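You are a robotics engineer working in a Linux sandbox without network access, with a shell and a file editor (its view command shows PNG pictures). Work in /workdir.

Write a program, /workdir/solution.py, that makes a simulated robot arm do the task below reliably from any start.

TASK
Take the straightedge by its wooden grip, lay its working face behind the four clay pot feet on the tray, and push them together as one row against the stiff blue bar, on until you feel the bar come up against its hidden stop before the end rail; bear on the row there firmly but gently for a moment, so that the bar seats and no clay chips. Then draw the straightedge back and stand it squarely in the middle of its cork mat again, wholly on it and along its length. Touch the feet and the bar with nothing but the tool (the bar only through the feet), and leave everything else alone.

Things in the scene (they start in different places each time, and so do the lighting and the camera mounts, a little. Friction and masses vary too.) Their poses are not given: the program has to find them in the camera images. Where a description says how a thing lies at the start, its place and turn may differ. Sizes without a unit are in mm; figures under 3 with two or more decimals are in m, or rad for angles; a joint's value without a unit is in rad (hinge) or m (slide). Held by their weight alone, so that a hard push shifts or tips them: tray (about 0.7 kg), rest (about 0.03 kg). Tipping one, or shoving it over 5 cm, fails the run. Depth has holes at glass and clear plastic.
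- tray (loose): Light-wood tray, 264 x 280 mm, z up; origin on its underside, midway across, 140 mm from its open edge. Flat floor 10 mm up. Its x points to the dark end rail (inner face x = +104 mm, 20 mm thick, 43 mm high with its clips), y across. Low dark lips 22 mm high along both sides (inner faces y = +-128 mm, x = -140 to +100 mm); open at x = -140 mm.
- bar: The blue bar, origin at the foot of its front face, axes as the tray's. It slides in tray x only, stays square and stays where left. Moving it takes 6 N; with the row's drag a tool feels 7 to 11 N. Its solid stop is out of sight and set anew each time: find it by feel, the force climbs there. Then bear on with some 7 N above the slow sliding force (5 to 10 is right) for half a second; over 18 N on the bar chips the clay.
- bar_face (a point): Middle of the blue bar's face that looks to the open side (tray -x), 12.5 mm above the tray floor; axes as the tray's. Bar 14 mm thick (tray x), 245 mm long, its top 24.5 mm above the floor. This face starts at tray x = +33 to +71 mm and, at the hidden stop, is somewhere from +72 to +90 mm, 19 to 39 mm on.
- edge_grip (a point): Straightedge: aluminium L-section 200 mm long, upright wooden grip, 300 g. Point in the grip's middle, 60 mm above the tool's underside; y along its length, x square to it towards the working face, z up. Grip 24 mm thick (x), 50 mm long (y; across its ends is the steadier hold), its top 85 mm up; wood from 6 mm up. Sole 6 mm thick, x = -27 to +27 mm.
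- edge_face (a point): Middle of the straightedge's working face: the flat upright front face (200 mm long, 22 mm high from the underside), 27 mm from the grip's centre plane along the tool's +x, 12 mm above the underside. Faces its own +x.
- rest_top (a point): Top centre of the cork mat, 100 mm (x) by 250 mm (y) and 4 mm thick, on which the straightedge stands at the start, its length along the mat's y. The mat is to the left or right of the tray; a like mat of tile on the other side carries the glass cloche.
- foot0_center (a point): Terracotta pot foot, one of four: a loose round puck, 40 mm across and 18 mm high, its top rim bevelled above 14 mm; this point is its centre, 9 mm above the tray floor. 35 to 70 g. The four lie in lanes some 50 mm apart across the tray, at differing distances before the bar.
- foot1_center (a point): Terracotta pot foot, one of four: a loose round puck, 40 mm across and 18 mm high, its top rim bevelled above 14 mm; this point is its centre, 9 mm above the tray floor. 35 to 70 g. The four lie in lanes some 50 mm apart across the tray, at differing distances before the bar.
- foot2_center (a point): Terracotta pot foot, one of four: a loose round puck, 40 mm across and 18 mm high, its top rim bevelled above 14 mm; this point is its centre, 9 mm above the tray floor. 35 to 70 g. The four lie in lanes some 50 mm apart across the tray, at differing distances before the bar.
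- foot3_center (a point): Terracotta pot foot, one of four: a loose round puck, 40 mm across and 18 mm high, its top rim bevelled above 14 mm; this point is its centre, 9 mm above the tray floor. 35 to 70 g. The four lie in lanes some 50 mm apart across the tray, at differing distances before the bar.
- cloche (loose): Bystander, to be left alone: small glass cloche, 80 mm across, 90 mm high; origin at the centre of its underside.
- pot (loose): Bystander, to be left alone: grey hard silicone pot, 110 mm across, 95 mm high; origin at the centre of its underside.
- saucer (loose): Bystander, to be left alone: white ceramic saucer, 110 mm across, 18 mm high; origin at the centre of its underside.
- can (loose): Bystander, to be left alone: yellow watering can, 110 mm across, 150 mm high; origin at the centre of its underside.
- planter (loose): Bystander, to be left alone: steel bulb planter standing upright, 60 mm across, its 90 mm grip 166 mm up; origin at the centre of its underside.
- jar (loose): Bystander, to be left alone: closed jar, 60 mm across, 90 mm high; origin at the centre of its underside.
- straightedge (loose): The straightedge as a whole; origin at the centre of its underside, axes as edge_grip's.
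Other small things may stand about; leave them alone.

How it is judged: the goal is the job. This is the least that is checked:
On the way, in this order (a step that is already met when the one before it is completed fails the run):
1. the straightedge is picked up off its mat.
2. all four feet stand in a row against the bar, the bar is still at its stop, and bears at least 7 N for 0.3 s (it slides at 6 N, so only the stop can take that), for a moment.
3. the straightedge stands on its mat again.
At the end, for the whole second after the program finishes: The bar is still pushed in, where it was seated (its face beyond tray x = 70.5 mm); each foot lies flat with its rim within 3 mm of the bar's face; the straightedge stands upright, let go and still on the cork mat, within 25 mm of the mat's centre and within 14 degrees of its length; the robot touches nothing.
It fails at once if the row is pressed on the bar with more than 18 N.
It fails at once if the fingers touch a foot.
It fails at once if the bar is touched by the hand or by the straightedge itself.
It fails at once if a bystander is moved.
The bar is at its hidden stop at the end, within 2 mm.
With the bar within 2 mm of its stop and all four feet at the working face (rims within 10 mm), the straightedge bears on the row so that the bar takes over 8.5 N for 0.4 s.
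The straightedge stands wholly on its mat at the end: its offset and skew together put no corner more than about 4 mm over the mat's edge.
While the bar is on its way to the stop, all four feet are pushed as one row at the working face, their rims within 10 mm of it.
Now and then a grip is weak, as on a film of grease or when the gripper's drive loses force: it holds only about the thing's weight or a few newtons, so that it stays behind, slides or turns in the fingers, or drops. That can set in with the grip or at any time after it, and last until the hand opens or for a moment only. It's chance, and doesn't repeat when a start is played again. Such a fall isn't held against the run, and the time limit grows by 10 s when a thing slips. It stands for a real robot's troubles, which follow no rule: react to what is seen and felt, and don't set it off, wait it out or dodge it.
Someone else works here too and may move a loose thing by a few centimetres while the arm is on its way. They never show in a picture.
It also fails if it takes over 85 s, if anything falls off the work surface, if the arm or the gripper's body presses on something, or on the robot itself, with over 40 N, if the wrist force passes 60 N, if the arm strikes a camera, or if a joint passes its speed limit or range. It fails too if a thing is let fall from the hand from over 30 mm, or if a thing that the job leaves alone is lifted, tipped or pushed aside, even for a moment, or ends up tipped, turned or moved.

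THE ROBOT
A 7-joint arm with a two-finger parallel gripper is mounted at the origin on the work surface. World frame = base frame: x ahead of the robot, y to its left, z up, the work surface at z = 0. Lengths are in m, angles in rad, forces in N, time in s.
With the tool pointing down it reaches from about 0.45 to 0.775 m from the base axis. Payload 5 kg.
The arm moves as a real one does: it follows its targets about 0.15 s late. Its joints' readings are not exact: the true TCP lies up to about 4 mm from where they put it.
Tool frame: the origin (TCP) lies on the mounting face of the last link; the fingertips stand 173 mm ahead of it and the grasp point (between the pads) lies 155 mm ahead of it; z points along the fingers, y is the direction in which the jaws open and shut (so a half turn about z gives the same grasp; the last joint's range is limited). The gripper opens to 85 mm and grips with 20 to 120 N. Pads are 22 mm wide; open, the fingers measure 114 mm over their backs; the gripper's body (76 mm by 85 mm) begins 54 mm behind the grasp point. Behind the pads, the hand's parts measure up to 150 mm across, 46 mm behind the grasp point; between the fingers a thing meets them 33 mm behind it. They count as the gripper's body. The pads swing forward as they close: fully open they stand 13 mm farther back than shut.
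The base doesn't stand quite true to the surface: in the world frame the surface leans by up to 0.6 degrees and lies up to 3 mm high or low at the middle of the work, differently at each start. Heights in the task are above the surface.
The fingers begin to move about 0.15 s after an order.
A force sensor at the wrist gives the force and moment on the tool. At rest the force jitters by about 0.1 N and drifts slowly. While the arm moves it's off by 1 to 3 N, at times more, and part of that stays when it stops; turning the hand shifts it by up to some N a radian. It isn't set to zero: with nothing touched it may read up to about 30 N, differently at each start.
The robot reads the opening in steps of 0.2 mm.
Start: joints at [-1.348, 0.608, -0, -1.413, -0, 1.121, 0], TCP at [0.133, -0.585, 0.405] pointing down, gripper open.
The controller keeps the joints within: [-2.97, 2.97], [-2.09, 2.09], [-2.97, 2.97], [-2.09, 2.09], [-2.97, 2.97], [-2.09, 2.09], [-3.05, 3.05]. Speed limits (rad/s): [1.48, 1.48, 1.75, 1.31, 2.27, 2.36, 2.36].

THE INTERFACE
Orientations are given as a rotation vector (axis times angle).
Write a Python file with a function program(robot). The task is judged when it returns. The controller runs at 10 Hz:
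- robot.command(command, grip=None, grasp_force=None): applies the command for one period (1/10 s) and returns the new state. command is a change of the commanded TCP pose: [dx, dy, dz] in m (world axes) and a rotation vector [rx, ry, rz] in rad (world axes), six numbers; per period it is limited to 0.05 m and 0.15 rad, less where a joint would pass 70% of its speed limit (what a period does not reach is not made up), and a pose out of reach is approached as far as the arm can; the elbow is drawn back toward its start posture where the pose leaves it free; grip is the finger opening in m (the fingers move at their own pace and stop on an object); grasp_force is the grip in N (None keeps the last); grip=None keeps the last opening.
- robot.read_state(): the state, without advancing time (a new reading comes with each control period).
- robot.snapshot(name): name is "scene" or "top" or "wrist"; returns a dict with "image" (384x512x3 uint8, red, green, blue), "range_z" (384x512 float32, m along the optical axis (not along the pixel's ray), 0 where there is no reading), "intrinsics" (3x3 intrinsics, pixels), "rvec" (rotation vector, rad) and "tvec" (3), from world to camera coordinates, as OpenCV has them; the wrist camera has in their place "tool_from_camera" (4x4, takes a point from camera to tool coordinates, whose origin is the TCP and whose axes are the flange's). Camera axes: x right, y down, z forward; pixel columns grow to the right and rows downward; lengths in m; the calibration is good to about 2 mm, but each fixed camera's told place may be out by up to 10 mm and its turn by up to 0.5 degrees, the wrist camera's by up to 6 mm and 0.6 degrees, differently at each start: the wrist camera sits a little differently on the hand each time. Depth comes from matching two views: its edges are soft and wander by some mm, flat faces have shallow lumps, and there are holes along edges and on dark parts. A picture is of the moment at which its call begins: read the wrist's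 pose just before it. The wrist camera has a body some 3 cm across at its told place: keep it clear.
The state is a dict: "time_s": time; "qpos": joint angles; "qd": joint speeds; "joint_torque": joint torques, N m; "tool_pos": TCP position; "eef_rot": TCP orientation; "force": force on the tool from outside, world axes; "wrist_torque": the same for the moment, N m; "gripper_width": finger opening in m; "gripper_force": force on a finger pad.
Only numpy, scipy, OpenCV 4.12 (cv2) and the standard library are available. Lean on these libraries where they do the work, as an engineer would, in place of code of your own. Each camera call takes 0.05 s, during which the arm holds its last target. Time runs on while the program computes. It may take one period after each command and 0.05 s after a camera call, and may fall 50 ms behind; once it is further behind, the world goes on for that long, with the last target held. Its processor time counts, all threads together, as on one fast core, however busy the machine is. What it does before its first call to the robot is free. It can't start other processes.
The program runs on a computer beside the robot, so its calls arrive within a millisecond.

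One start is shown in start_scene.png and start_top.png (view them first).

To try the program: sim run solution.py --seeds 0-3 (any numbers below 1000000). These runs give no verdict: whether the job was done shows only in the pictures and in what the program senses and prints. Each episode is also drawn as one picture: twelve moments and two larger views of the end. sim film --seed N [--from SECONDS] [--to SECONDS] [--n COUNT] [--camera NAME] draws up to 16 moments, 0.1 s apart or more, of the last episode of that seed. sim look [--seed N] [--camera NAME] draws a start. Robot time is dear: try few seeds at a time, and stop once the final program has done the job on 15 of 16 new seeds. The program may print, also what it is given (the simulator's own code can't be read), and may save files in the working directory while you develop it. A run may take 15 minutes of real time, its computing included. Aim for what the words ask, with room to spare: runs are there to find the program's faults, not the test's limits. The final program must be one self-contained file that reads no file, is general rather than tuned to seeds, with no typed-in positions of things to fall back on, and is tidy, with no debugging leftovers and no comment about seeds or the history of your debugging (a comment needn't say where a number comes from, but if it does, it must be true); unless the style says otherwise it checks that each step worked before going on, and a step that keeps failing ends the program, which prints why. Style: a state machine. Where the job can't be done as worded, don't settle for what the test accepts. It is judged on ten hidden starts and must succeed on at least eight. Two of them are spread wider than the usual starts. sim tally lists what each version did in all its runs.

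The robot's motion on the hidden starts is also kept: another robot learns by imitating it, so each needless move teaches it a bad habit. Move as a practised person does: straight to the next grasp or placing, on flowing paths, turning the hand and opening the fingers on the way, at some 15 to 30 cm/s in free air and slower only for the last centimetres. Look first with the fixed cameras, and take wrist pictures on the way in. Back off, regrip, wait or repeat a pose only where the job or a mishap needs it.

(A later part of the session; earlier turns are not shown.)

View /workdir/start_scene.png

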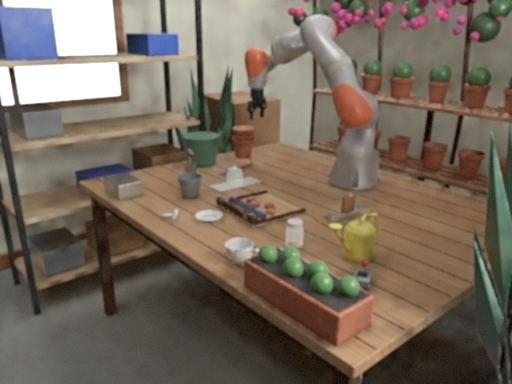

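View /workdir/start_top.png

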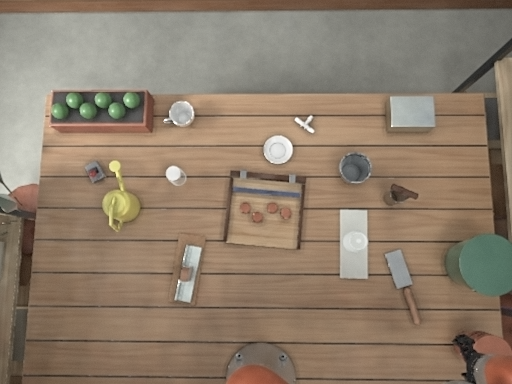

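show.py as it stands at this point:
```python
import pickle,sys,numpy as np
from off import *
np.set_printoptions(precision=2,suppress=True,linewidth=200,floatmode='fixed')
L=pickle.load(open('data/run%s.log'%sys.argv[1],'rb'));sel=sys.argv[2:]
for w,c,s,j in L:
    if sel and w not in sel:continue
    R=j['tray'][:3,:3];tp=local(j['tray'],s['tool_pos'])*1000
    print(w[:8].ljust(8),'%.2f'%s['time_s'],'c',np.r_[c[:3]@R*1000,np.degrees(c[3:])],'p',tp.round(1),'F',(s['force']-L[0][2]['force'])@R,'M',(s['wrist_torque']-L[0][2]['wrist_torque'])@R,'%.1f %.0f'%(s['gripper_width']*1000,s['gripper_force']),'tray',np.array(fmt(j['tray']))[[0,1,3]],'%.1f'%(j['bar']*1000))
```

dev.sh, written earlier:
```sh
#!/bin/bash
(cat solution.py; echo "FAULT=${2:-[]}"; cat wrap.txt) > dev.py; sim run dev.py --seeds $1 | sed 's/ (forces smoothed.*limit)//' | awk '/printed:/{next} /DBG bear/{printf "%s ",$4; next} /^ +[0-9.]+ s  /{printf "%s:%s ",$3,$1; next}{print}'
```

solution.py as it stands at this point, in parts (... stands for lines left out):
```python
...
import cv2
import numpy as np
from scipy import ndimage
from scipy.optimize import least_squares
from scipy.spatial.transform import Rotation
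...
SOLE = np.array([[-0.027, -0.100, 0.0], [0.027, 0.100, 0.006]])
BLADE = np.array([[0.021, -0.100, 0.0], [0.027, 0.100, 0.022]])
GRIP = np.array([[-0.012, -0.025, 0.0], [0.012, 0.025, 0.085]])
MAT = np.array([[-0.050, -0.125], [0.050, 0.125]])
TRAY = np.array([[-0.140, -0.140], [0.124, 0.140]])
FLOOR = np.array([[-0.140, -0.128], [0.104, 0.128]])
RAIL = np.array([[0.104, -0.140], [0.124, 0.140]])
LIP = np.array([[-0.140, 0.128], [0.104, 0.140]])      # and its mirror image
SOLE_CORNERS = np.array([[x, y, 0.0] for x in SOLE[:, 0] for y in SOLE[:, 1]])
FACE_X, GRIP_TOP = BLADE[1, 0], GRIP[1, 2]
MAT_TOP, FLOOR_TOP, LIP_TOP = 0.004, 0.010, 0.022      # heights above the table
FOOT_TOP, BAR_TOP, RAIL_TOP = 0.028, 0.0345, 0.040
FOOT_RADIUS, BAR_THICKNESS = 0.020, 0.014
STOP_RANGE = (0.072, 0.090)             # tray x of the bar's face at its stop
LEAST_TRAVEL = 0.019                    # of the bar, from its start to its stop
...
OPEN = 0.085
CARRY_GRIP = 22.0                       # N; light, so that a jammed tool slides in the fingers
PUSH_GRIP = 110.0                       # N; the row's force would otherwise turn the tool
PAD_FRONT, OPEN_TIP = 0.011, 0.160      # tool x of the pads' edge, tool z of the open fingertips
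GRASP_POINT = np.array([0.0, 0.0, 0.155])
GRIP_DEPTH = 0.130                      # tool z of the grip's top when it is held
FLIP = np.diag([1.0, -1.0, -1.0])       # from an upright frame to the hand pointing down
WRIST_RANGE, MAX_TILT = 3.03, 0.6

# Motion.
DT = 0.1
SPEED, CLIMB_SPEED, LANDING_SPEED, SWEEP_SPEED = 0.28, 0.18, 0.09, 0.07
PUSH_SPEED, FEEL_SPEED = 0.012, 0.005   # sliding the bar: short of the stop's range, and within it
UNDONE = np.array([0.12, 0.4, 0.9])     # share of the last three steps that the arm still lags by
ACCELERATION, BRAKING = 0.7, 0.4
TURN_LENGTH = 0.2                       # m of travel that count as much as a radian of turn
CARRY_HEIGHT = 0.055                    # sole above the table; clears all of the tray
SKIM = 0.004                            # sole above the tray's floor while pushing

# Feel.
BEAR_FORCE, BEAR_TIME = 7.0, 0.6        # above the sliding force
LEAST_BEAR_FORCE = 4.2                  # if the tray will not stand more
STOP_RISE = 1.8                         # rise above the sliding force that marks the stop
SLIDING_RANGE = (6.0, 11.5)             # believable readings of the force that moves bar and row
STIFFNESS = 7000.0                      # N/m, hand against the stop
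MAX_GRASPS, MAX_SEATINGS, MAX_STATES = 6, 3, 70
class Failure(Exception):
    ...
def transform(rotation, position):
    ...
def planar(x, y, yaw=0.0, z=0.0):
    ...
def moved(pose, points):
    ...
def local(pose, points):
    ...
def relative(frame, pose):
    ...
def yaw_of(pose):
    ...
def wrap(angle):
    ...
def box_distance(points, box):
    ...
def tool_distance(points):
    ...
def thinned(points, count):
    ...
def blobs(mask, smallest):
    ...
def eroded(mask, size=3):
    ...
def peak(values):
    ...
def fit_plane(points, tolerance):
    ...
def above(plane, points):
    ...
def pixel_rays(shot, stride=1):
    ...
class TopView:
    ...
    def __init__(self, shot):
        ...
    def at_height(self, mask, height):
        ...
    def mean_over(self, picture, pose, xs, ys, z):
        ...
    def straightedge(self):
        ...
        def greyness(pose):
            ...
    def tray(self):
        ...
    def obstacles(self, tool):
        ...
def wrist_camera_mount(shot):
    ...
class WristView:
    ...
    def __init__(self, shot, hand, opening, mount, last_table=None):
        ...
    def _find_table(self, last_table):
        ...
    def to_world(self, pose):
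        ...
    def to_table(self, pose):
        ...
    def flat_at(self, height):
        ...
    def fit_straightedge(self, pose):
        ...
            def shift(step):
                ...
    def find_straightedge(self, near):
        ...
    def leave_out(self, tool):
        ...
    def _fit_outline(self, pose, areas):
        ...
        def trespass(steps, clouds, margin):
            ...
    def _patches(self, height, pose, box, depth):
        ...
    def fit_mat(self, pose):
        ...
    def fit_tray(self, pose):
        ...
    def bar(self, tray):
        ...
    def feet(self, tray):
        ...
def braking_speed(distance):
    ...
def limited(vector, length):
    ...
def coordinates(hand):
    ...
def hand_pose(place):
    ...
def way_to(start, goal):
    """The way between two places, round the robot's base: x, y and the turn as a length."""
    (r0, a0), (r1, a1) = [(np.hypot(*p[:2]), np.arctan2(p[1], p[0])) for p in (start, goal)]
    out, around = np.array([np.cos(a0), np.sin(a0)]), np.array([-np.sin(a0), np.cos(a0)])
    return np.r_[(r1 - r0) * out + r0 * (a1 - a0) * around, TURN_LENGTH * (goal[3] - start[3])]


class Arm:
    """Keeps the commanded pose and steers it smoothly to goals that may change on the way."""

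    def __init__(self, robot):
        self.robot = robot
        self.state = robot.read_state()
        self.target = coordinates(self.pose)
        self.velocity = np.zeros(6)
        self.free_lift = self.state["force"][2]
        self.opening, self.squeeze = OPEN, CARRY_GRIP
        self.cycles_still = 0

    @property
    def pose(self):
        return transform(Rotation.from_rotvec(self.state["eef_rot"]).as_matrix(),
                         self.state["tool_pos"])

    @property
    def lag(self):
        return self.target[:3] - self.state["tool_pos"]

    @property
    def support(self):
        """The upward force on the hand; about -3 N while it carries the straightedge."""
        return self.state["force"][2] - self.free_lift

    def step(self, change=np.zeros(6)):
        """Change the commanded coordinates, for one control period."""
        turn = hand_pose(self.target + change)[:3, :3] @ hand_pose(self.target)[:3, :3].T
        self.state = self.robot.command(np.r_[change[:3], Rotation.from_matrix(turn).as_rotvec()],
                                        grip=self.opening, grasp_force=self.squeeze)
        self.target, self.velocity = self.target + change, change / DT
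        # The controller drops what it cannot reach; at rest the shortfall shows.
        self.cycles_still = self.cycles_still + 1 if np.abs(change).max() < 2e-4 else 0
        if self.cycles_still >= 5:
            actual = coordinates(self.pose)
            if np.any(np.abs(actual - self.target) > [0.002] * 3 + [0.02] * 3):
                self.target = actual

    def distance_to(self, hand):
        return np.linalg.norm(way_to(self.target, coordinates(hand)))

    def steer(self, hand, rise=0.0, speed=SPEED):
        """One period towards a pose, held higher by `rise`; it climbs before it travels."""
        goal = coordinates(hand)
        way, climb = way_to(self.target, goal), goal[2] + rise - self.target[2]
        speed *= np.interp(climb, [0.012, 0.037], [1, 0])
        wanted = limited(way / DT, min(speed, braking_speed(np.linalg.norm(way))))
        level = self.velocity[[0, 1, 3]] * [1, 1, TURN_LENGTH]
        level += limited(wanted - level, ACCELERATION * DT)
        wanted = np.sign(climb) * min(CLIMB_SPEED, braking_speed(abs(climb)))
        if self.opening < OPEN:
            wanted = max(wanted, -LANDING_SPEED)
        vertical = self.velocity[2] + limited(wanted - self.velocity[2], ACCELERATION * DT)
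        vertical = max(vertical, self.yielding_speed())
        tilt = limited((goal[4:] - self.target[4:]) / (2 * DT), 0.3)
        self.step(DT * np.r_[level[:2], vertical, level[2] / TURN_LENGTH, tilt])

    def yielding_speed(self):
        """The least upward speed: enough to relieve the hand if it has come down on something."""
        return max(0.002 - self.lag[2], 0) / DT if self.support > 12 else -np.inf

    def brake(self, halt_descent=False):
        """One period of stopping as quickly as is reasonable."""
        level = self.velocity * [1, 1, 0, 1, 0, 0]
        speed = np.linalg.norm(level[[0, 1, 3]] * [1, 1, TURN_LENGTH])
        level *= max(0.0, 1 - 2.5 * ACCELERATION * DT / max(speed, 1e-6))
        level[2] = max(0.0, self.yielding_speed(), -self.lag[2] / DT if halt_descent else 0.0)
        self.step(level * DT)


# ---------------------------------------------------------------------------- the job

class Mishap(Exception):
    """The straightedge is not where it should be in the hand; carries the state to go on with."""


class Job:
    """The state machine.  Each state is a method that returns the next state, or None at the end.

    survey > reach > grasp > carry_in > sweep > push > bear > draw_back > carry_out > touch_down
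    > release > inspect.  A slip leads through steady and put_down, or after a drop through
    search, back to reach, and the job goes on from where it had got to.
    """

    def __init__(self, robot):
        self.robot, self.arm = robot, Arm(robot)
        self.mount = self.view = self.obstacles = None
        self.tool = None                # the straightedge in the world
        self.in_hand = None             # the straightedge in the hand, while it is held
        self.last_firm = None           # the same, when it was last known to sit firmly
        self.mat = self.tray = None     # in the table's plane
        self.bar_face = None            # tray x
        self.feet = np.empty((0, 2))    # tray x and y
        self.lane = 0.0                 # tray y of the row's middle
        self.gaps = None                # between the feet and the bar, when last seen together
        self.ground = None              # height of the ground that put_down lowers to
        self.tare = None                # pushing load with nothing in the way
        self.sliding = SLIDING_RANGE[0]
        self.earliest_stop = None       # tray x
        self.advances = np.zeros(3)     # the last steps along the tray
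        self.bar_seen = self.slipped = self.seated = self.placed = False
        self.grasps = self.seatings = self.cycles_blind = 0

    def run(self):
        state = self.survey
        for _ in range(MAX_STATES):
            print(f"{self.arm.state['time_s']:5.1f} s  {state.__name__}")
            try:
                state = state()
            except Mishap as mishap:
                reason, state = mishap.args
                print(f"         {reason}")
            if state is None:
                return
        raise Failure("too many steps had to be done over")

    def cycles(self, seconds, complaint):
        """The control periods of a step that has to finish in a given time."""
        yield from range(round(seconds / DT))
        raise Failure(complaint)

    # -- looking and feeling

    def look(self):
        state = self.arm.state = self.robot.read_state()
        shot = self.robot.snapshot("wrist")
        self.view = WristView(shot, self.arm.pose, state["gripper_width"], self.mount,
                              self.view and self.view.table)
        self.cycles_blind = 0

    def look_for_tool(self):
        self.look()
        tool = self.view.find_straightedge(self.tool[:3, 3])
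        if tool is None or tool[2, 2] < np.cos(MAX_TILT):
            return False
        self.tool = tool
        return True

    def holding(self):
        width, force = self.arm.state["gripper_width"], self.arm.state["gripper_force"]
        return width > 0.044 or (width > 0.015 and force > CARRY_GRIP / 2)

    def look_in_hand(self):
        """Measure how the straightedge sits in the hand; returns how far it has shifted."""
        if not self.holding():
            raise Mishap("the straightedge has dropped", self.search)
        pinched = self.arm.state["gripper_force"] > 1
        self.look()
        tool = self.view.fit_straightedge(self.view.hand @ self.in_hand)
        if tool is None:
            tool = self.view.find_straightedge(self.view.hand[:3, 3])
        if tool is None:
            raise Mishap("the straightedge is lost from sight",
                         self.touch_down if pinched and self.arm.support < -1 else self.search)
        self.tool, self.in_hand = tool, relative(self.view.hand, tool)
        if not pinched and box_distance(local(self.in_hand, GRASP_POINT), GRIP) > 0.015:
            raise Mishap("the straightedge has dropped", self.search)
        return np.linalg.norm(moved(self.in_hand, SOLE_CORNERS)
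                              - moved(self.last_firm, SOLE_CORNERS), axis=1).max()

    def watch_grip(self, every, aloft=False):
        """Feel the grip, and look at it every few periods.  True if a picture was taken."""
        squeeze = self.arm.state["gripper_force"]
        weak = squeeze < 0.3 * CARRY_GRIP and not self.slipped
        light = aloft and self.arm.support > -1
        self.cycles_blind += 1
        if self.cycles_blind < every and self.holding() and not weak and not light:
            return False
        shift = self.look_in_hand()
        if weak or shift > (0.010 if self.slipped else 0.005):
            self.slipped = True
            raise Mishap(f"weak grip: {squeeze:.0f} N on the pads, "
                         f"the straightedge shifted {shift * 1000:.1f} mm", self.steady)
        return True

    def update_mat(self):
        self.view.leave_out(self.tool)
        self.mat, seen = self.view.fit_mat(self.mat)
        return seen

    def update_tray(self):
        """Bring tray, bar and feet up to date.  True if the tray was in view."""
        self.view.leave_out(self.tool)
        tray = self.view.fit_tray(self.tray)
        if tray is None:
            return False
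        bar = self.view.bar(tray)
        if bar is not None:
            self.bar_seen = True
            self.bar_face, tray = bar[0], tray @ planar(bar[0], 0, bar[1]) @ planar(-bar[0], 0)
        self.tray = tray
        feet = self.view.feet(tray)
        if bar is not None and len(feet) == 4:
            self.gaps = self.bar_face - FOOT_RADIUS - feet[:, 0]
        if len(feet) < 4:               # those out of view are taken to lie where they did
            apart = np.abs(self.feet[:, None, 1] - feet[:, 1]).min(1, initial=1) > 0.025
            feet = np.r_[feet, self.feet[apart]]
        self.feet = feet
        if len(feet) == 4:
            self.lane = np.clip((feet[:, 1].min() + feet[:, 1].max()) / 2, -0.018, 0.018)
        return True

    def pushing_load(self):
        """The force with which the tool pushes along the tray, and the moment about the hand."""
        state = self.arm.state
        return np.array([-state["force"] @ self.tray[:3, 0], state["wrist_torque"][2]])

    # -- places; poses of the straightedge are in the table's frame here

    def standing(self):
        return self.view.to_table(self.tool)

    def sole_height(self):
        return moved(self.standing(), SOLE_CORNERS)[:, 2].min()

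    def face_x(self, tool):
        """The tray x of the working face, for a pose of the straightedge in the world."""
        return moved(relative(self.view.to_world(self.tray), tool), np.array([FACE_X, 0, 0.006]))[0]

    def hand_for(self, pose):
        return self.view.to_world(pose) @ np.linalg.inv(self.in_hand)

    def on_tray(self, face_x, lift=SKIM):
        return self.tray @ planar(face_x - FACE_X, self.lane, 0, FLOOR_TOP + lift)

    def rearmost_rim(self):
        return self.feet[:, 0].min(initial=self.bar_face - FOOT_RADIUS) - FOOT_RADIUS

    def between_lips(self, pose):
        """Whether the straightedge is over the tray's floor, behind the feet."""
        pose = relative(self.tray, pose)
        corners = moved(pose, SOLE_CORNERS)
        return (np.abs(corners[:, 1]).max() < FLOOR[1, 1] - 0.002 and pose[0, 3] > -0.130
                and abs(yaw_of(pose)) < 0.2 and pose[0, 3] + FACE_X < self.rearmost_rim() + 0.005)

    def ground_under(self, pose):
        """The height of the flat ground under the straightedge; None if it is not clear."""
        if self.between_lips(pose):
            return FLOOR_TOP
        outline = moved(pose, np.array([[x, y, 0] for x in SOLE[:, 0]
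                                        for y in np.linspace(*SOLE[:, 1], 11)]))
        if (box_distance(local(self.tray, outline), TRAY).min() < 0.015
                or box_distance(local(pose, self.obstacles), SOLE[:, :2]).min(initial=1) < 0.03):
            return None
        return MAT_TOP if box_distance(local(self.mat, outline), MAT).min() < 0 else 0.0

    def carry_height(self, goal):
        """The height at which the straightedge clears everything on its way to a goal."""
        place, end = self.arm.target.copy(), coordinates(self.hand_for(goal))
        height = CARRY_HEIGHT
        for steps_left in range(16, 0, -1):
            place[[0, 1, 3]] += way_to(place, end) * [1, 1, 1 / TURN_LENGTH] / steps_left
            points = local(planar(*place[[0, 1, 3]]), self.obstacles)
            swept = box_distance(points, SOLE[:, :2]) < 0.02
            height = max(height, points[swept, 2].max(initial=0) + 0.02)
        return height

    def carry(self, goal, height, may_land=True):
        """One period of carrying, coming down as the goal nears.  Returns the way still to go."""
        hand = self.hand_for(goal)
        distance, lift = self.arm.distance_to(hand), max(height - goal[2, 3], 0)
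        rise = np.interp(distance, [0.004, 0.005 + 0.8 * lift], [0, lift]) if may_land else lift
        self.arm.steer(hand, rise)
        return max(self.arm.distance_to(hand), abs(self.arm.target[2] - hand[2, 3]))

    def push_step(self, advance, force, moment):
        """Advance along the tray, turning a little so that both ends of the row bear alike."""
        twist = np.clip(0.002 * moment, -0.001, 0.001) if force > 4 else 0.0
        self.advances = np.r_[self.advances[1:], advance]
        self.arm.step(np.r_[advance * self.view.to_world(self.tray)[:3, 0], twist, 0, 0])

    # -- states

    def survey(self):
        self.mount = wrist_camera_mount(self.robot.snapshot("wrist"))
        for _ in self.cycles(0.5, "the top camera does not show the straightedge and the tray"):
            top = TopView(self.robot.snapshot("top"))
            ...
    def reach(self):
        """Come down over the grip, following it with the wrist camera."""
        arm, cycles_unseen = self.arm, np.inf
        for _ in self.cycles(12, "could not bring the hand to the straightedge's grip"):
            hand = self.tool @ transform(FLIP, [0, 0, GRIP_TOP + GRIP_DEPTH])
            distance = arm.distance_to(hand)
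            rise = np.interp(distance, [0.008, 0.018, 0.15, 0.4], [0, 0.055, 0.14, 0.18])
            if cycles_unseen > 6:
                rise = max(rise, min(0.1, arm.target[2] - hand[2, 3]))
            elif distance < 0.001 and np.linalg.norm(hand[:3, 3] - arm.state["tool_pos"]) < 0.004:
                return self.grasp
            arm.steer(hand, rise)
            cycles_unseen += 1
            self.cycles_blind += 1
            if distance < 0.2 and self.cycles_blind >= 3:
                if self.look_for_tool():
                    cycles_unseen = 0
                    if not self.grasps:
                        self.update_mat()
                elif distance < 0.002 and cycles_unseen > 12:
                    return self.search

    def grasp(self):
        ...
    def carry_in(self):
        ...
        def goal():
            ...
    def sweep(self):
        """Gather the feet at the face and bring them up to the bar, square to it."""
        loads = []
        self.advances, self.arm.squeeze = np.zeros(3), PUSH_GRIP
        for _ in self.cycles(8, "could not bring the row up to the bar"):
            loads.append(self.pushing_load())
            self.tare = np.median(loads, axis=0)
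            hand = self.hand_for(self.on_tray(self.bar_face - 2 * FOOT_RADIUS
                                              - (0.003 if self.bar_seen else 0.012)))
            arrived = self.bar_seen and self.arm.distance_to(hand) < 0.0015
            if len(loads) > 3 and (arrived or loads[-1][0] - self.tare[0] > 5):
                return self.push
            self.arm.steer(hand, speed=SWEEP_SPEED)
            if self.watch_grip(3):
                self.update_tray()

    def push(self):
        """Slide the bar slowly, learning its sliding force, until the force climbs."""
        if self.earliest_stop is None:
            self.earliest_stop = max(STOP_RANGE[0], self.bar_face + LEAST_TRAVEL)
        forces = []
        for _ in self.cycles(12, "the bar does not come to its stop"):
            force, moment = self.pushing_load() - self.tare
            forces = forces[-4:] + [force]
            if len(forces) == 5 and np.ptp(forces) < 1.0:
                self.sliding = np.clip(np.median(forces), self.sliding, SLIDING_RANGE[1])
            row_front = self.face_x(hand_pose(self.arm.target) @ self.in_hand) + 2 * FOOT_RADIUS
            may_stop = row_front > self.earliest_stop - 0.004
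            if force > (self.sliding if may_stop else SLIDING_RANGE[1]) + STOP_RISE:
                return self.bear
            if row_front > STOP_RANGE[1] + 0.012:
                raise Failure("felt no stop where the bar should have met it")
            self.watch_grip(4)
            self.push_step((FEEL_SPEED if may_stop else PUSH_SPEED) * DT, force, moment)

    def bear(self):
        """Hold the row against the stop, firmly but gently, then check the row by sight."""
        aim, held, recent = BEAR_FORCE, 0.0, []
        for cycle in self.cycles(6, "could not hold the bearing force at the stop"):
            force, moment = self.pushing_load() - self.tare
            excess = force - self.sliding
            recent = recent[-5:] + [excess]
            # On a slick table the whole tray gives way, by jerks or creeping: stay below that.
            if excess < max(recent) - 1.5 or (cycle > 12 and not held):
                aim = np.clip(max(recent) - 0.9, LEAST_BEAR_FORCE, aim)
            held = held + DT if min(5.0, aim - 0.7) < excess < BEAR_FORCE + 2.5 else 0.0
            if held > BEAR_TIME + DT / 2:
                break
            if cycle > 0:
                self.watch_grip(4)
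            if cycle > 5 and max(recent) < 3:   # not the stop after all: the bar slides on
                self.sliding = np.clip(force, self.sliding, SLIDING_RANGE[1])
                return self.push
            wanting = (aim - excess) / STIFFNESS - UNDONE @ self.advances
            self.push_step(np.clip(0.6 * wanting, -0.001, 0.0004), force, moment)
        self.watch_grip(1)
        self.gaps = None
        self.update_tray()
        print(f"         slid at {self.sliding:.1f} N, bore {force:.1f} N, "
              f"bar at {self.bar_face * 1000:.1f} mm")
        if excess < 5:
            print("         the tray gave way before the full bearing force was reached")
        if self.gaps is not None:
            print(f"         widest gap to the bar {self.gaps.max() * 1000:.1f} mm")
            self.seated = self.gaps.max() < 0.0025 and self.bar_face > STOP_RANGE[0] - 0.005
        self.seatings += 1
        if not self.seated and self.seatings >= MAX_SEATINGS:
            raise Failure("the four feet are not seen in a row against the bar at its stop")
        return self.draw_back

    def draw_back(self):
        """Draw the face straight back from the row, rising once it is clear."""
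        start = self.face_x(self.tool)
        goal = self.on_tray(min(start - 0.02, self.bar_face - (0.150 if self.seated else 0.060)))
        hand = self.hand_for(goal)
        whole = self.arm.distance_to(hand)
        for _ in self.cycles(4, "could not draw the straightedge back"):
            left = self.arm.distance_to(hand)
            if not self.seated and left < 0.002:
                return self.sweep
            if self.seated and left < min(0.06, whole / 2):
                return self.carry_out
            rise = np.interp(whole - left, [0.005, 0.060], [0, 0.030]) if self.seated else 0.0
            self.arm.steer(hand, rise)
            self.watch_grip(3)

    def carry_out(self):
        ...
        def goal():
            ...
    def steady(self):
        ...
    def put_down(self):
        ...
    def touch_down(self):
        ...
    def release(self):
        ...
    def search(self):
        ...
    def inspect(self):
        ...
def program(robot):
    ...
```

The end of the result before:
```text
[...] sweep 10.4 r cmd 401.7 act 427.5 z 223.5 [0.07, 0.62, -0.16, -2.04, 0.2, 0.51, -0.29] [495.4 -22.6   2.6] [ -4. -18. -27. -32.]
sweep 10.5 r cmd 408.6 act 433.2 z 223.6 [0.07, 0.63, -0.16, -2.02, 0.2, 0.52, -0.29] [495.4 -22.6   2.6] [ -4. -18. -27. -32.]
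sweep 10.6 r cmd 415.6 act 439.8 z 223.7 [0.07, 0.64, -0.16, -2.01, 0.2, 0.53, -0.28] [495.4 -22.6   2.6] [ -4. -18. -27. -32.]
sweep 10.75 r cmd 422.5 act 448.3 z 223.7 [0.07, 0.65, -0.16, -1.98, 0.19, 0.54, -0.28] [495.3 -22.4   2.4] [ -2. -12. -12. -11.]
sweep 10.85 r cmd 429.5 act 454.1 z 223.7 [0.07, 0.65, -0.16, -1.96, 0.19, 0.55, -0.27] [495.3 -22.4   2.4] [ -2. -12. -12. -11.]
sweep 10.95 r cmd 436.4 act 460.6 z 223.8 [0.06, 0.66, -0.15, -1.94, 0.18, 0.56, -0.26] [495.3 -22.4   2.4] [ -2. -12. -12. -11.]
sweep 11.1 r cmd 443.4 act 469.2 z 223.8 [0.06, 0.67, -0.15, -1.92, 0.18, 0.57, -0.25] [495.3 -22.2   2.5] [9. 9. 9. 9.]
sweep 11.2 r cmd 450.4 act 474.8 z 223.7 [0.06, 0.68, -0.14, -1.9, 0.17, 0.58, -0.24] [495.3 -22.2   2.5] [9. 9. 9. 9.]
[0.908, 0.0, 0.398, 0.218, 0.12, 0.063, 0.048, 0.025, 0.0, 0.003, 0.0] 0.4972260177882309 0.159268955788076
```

```bash
cd /workdir; python3 - <<'E'
s=open('solution.py').read()
def rep(a,b):
    global s
    assert s.count(a)==1,(a,s.count(a)); s=s.replace(a,b)
def cut(a,b,new):
    global s
    i=s.index(a);j=s.index(b,i);s=s[:i]+new+s[j:]
cut("UNDONE = ","\nACCELERATION",'''LAG_AGES = (0.0, 0.1, 0.2, 0.25, 0.3, 0.4, 0.5)        # s since a step's period began ...
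LAG_SHARES = (1.0, 0.91, 0.40, 0.22, 0.12, 0.04, 0.0)   # ... and the share of it not yet made''')
rep("WRIST_RANGE, MAX_TILT = 3.03, 0.6\n","""WRIST_RANGE, MAX_TILT = 3.03, 0.6
WRIST_BEHIND_TCP = 0.126
INNER_REACH = 0.43                      # least distance of the wrist from the base axis
""")
rep("        self.cycles_still = 0\n","        self.recent_steps = []\n")
rep('''    @property
    def support(self):''','''    @property
    def pending(self):
        """What the arm has yet to make of its recent steps."""
        now = self.state["time_s"]
        return sum((np.interp(now - began, LAG_AGES, LAG_SHARES) * change
                    for began, change in self.recent_steps), np.zeros(6))

    @property
    def support(self):''')
cut("        # The controller drops","    def distance_to",'''        self.recent_steps = self.recent_steps[-4:] + [(self.state["time_s"] - DT, change)]
        # The controller drops what it cannot reach, so check the target against the real motion.
        heading_for = coordinates(self.pose) + self.pending
        if np.any(np.abs(heading_for - self.target) > [0.0015] * 3 + [0.015] * 3):
            self.target = heading_for

''')
rep('''        speed *= np.interp(climb, [0.012, 0.037], [1, 0])
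        wanted = limited(way / DT, min(speed, braking''','''        clear = np.interp(climb, [0.012, 0.037], [1, 0])
        wanted = limited(way / DT, min(clear * speed, braking''')
rep("/ (2 * DT), 0.3)","/ (2 * DT), clear * 0.3)")
rep('''    def distance_to(self, hand):
        return np.linalg.norm(way_to(self.target, coordinates(hand)))
''','''    def distance_to(self, hand):
        return np.linalg.norm(way_to(self.target, coordinates(hand)))

    def tilt_to(self, hand):
        return np.linalg.norm(coordinates(hand)[4:] - self.target[4:])
''')
rep('''class Arm:''','''def lean_into_reach(pose, pivot):
    """A tip about the straightedge's length, round a pivot, that keeps the wrist within reach."""
    radius = np.hypot(*pose[:2, 3])
    outward = pose[:2, 0] @ pose[:2, 3] / radius
    if radius > INNER_REACH or abs(outward) < 0.5:
        return np.eye(4)
    lever = GRIP_TOP + GRIP_DEPTH + WRIST_BEHIND_TCP - pivot[2]
    angle = np.clip((INNER_REACH - radius) / (lever * outward), -0.35, 0.35)
    turn = Rotation.from_euler("y", angle).as_matrix()
    return transform(turn, pivot - turn @ pivot)


class Arm:''')
cut("    def on_tray","    def rearmost_rim",'''    def on_tray(self, face_x):
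        pose = self.tray @ planar(face_x - FACE_X, self.lane, 0, FLOOR_TOP + SKIM)
        return pose @ lean_into_reach(pose, np.array([FACE_X, 0, 0]))

''')
rep('''            hand = self.tool @ transform(FLIP, [0, 0, GRIP_TOP + GRIP_DEPTH])
''','''            hand = (self.tool @ lean_into_reach(self.tool, moved(HOLD, GRASP_POINT)) @ HOLD)
'''.replace("(self.tool @ lean","self.tool @ lean").replace("@ HOLD)","@ HOLD"))
rep('''WRIST_RANGE, MAX_TILT''','''HOLD = np.r_[np.c_[FLIP, [0, 0, GRIP_TOP + GRIP_DEPTH]], [[0, 0, 0, 1]]]    # hand on the tool
WRIST_RANGE, MAX_TILT''')
rep("            elif distance < 0.001 and np.linalg.norm(hand[:3, 3] - arm.state[\"tool_pos\"]) < 0.004:\n","            elif (distance < 0.001 and arm.tilt_to(hand) < 0.02\n                  and np.linalg.norm(hand[:3, 3] - arm.state[\"tool_pos\"]) < 0.004):\n")
rep("arrived = self.bar_seen and self.arm.distance_to(hand) < 0.0015","arrived = (self.bar_seen and self.arm.distance_to(hand) < 0.0015\n                       and self.arm.tilt_to(hand) < 0.005)")
rep('''        self.advances = np.zeros(3)     # the last steps along the tray
''','')
rep("self.advances, self.arm.squeeze = np.zeros(3), PUSH_GRIP","self.arm.squeeze = PUSH_GRIP")
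cut("    def push_step","    # -- states",'''    def push_step(self, advance, force, moment, sinking=0.0):
        """Advance along the tray, turning a little so that both ends of the row bear alike."""
        twist = np.clip(0.002 * moment, -0.001, 0.001) if force > 4 else 0.0
        step = self.view.to_world(self.tray)[:3, :3] @ [advance, 0, -sinking]
        self.arm.step(np.r_[step, twist, 0, 0])

''')
rep('''            if cycle > 0:
                self.watch_grip(4)
''','''            under_way = self.arm.pending[:3] @ self.tray[:3, 0]
            if cycle > 0:
                self.watch_grip(4)
''')
rep('''- UNDONE @ self.advances
            self.push_step(np.clip(0.6 * wanting, -0.001, 0.0004), force, moment)''','''- under_way
            sinking = 0.00006 if self.arm.support < 2 and cycle < 25 else 0.0
            self.push_step(np.clip(0.6 * wanting, -0.001, 0.0004), force, moment, sinking)''')
rep('''            if len(forces) == 5 and np.ptp(forces) < 1.0:
                self.sliding = np.clip(np.median(forces), self.sliding, SLIDING_RANGE[1])
''','''            if len(forces) == 5 and np.ptp(forces) < 1.0 and force > SLIDING_RANGE[0] - 1:
                self.sliding = np.clip(np.median(forces), self.sliding, SLIDING_RANGE[1])
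                measured = True
''')
rep("        forces = []\n","        forces, measured = [], False\n")
rep("(self.sliding if may_stop else","(self.sliding if measured or may_stop else")
rep('''        goal = self.on_tray(min(start - 0.02, self.bar_face - (0.150 if self.seated else 0.060)))
''','''        within_reach = INNER_REACH - np.hypot(*self.tray[:2, 3]) + FACE_X
        end = max(self.bar_face - (0.150 if self.seated else 0.060), within_reach)
        goal = self.on_tray(min(start - 0.02, end))
''')
open('solution.py','w').write(s)
E
for sd in 201 103; do ./dev.sh $sd-$sd | tee o.txt | tail -9; n=$(grep -o 'run[0-9]\+' o.txt | tr -d run); python3 show.py $n bear | cut -c1-140; [ $sd = 201 ] && python3 show.py $n carry_in sweep | tail -24 | cut -c1-140; done
```

```text
  peaks: {'wrist_N': 13.22, 'joint_speed': 0.36}
survey:0.0 reach:0.0 grasp:6.2 carry_in:6.8 sweep:9.9 push:10.8 bear:16.7              slid at 7.0 N, bore 11.4 N, bar at 73.2 mm
             the tray gave way before the full bearing force was reached
             widest gap to the bar -0.9 mm
draw_back:17.7 carry_out:18.1 touch_down:21.4 release:22.1 inspect:22.4              0.2 mm off the mat's centre, skew 0.3 deg, corners 22.3 mm inside
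    done
    data/run18619278 t=23.2
seed 201 drawn, picture: /workdir/pics/film_54_201.png
1 run
bear     16.80 c [-0.19  0.00 -0.06 -0.00  0.00  0.00] p [ 12.60  -1.20 222.20] F [-13.19   0.01  -0.98] M [ 0.18  3.15 -0.06] 48.9 114 tray
bear     16.90 c [ 0.05  0.00 -0.06 -0.00 -0.00  0.00] p [ 12.80  -1.10 222.20] F [-11.37   0.33  -2.04] M [ 0.18  2.83 -0.07] 48.9 114 tray
bear     17.05 c [ 0.05  0.00 -0.06  0.00  0.00  0.00] p [ 12.80  -1.20 222.20] F [-12.20   0.28  -0.94] M [ 0.17  2.93 -0.10] 48.9 114 tray
bear     17.15 c [-0.02  0.00 -0.06 -0.00  0.00 -0.00] p [ 12.80  -1.20 222.10] F [-12.02   0.04  -0.98] M [ 0.14  2.91 -0.09] 48.9 114 tray
bear     17.25 c [ 0.02  0.00 -0.06  0.00 -0.00 -0.00] p [ 12.80  -1.20 222.10] F [-11.98   0.11  -0.61] M [ 0.14  2.92 -0.09] 48.9 114 tray
bear     17.35 c [ 0.02  0.00 -0.06 -0.00  0.00 -0.00] p [ 12.80  -1.20 222.00] F [-12.27   0.17  -0.61] M [ 0.11  2.93 -0.08] 48.9 114 tray
bear     17.50 c [-0.01  0.00 -0.06  0.00 -0.00  0.00] p [ 12.80  -1.20 221.90] F [-12.34  -0.22  -0.85] M [ 0.09  2.97 -0.06] 48.9 114 tray
bear     17.60 c [-0.00  0.00 -0.06  0.00  0.00  0.00] p [ 12.80  -1.20 221.90] F [-12.23  -0.11  -0.80] M [ 0.12  2.96 -0.09] 48.9 114 tray
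bear     17.70 c [ 0.01  0.00 -0.06  0.00 -0.00 -0.00] p [ 12.80  -1.20 221.80] F [-11.91  -0.15  -0.49] M [ 0.10  2.96 -0.10] 48.9 114 tray
carry_in 8.20 c [  3.34 -23.49   0.16  -0.10   0.02  -4.25] p [-48.30 259.80 258.60] F [ 0.38 -1.37 -2.28] M [ 0.45 -0.21 -0.19] 49.8 23 tra
carry_in 8.30 c [  2.09 -23.55   0.00  -0.05   0.01  -4.29] p [-45.30 240.50 258.70] F [ 0.52 -0.34 -3.34] M [ 0.43 -0.27 -0.17] 49.8 23 tra
carry_in 8.40 c [  0.81 -23.54   0.00  -0.02   0.01  -4.34] p [-42.80 218.30 258.70] F [ 0.38 -1.51 -2.54] M [ 0.36 -0.28 -0.17] 49.8 23 tra
carry_in 8.55 c [ -0.47 -23.43   0.11  -0.07   0.00  -4.38] p [-41.20 189.20 258.80] F [ 0.48  0.24 -3.21] M [ 0.40 -0.29 -0.16] 49.8 23 tra
carry_in 8.65 c [ -1.77 -23.27   0.00  -0.04   0.00  -4.43] p [-41.30 169.90 258.80] F [ 0.15  0.29 -2.85] M [ 0.35 -0.30 -0.13] 49.8 23 tra
carry_in 8.75 c [ -3.09 -23.02   0.00  -0.02   0.00  -4.48] p [-42.50 147.90 258.80] F [-0.77 -0.34 -3.56] M [ 0.30 -0.34 -0.12] 49.8 23 tra
carry_in 8.90 c [ -1.29 -23.15   3.79   0.73  -1.56  -4.49] p [-45.60 127.90 259.20] F [-0.58  0.59 -3.57] M [ 0.32 -0.29 -0.12] 49.8 23 tra
carry_in 9.00 c [ -2.64 -22.96   0.00   0.61  -1.61  -4.53] p [-47.00 108.90 261.10] F [-0.84  0.47 -1.89] M [ 0.28 -0.31 -0.11] 49.8 23 tra
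carry_in 9.10 c [ -3.79 -21.37   0.00   0.48  -1.65  -4.30] p [-49.20  87.40 262.20] F [-0.31 -0.58 -3.45] M [ 0.19 -0.30 -0.11] 49.8 23 tra
carry_in 9.25 c [ -5.54 -17.35  -0.89  -0.04  -0.01  -3.73] p [-54.00  60.10 262.50] F [ 0.21  0.56 -2.65] M [ 0.18 -0.29 -0.10] 49.8 23 tra
carry_in 9.35 c [ -5.26 -13.85   0.00  -0.02  -0.00  -3.08] p [-58.10  45.20 262.10] F [ 0.27  0.12 -3.05] M [ 0.12 -0.24 -0.10] 49.8 23 tra
carry_in 9.45 c [ -4.57 -10.52  -3.78  -0.01  -0.00  -2.41] p [-62.90  31.00 261.50] F [ 0.18 -1.17 -2.98] M [ 0.07 -0.20 -0.11] 49.8 23 tra
carry_in 9.60 c [-5.31 -7.52 -9.00 -0.09  0.88 -1.71] p [-69.40  16.40 257.90] F [-0.54 -0.31 -2.47] M [ 0.10 -0.26 -0.08] 49.8 23 tray [491
carry_in 9.70 c [-3.52 -4.61 -9.00 -0.03  0.44 -1.09] p [-73.50   9.60 251.90] F [-0.29 -0.29 -3.39] M [ 0.07 -0.21 -0.08] 49.8 23 tray [491
carry_in 9.80 c [-1.34 -1.63 -9.00 -0.01  0.22 -0.40] p [-77.10   4.30 243.80] F [-1.24 -0.77 -2.96] M [ 0.05 -0.21 -0.07] 49.8 23 tray [491
carry_in 9.95 c [-0.12 -0.42 -6.15 -0.00  0.22  0.08] p [-80.50   1.00 233.20] F [-0.51 -0.82 -3.06] M [ 0.09 -0.24 -0.09] 49.8 23 tray [491
sweep    10.05 c [ 6.87 -0.07 -3.00  0.07 -1.72  0.00] p [-80.30   0.10 227.80] F [-1.03 -0.58 -3.51] M [ 0.09 -0.16 -0.09] 48.9 114 tray [4
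sweep    10.15 c [ 7.00 -0.04  0.00  0.07 -1.72 -0.00] p [-76.40  -0.20 224.00] F [-0.22 -0.31 -4.07] M [ 0.08 -0.19 -0.08] 48.9 114 tray [4
sweep    10.25 c [ 7.00 -0.02  0.00  0.07 -1.72 -0.00] p [-70.40  -0.30 222.50] F [-0.77 -0.09 -3.35] M [ 0.13 -0.17 -0.08] 48.9 114 tray [4
sweep    10.40 c [ 6.99 -0.04  0.36  0.04 -1.19  0.10] p [-63.30  -0.50 221.90] F [-0.74 -0.39 -3.18] M [ 0.08 -0.05 -0.09] 48.9 114 tray [4
sweep    10.50 c [ 6.99 -0.01  0.00  0.02 -0.59  0.10] p [-57.50  -0.60 222.10] F [-1.31 -0.65 -4.51] M [ 0.07  0.02 -0.07] 48.9 114 tray [4
sweep    10.60 c [ 6.67  0.02  0.00  0.01 -0.30  0.09] p [-51.00  -0.60 222.10] F [-0.33 -0.24 -3.66] M [ 0.09 -0.00 -0.10] 48.9 114 tray [4
sweep    10.75 c [ 6.98 -0.26  0.06  0.02 -0.13 -0.13] p [-42.60  -0.80 222.20] F [-0.14  0.13 -3.25] M [ 0.09  0.10 -0.10] 48.9 114 tray [4
sweep    10.85 c [ 5.02 -0.17  0.00  0.01 -0.06 -0.09] p [-37.10  -0.90 222.20] F [-0.38 -0.43 -3.48] M [ 0.10  0.06 -0.12] 48.9 114 tray [4
  peaks: {'wrist_N': 13.88, 'joint_speed': 0.42}
survey:0.0 reach:0.0 grasp:5.5 carry_in:6.0              weak grip: 24 N on the pads, the straightedge shifted 6.1 mm
steady:6.3 release:6.5 reach:6.8 grasp:7.7 carry_in:8.2 sweep:11.1 push:12.7 bear:16.4              slid at 7.0 N, bore 12.1 N, bar at 72.9 mm
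             widest gap to the bar -0.0 mm
draw_back:18.2 carry_out:18.8 touch_down:21.6 release:22.1 inspect:22.4              0.2 mm off the mat's centre, skew -0.1 deg, corners 22.6 mm inside
    done
    data/run18694261 t=23.2
seed 103 drawn, picture: /workdir/pics/film_55_103.png
1 run
bear     16.45 c [ 0.06 -0.00 -0.06 -0.00 -0.00 -0.01] p [  7.50  -3.50 223.50] F [-11.30   1.84  -1.36] M [-0.15  2.29 -0.06] 48.9 114 tray
bear     16.55 c [ 0.05 -0.00 -0.06  0.00 -0.00 -0.01] p [  7.70  -3.50 223.50] F [-12.09   2.03  -1.13] M [-0.14  2.49 -0.05] 48.9 114 tray
bear     16.65 c [ 0.08 -0.00 -0.06 -0.00 -0.00 -0.01] p [  7.70  -3.50 223.40] F [-12.78   1.87  -1.08] M [-0.18  2.65 -0.04] 48.9 114 tray
bear     16.75 c [ 0.03 -0.00 -0.06 -0.00  0.00 -0.01] p [  7.80  -3.50 223.30] F [-13.01   1.92  -0.65] M [-0.14  2.75 -0.05] 48.9 114 tray
bear     16.90 c [ 0.04 -0.00 -0.06 -0.00  0.00 -0.01] p [  7.90  -3.50 223.30] F [-11.63   1.93  -1.34] M [-0.15  2.36  0.04] 48.9 114 tray
bear     17.00 c [ 0.17 -0.00 -0.06  0.00 -0.00  0.00] p [  8.00  -3.50 223.20] F [-12.44   2.00  -0.91] M [-0.14  2.49  0.05] 48.9 114 tray
bear     17.10 c [ 0.03 -0.00 -0.06  0.00  0.00  0.00] p [  8.00  -3.50 223.20] F [-12.93   2.16  -0.58] M [-0.16  2.67  0.01] 48.9 114 tray
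bear     17.20 c [ 0.03 -0.00 -0.06 -0.00  0.00 -0.00] p [  8.10  -3.50 223.10] F [-13.06   1.89  -0.80] M [-0.13  2.74  0.03] 48.9 114 tray
bear     17.35 c [ 0.04 -0.00 -0.06  0.00 -0.00  0.00] p [  8.10  -3.50 223.00] F [-12.75   1.87  -1.30] M [-0.18  2.69  0.02] 48.9 114 tray
bear     17.45 c [ 0.08 -0.00 -0.06 -0.00 -0.00 -0.00] p [  8.20  -3.50 223.00] F [-11.28   1.91  -1.85] M [-0.14  2.33  0.03] 48.9 114 tray
bear     17.55 c [ 0.02 -0.00 -0.06  0.00  0.00  0.00] p [  8.30  -3.50 222.90] F [-11.97   2.14  -1.16] M [-0.13  2.49  0.02] 48.9 114 tray
bear     17.65 c [-0.02 -0.00 -0.06 -0.00  0.00 -0.00] p [  8.30  -3.50 222.90] F [-12.12   2.07  -1.18] M [-0.18  2.50  0.04] 48.9 114 tray
bear     17.80 c [ 0.00 -0.00 -0.06 -0.00 -0.00  0.00] p [  8.30  -3.50 222.80] F [-12.09   2.20  -1.04] M [-0.15  2.48  0.01] 48.9 114 tray
bear     17.90 c [ 0.01 -0.00 -0.06  0.00  0.00 -0.00] p [  8.30  -3.50 222.70] F [-12.08   2.25  -1.18] M [-0.16  2.47  0.03] 48.9 114 tray
bear     18.00 c [ 0.00 -0.00 -0.06 -0.00 -0.00  0.00] p [  8.30  -3.50 222.70] F [-12.22   2.04  -0.68] M [-0.14  2.50  0.04] 48.9 114 tray
bear     18.10 c [-0.01 -0.00 -0.06 -0.00 -0.00  0.00] p [  8.30  -3.50 222.60] F [-12.06   1.73  -0.69] M [-0.16  2.50  0.01] 48.9 114 tray
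bear     18.25 c [ 0.01 -0.00 -0.06 -0.00  0.00 -0.00] p [  8.30  -3.50 222.60] F [-12.19   2.25  -0.79] M [-0.17  2.51  0.01] 48.9 114 tray
```

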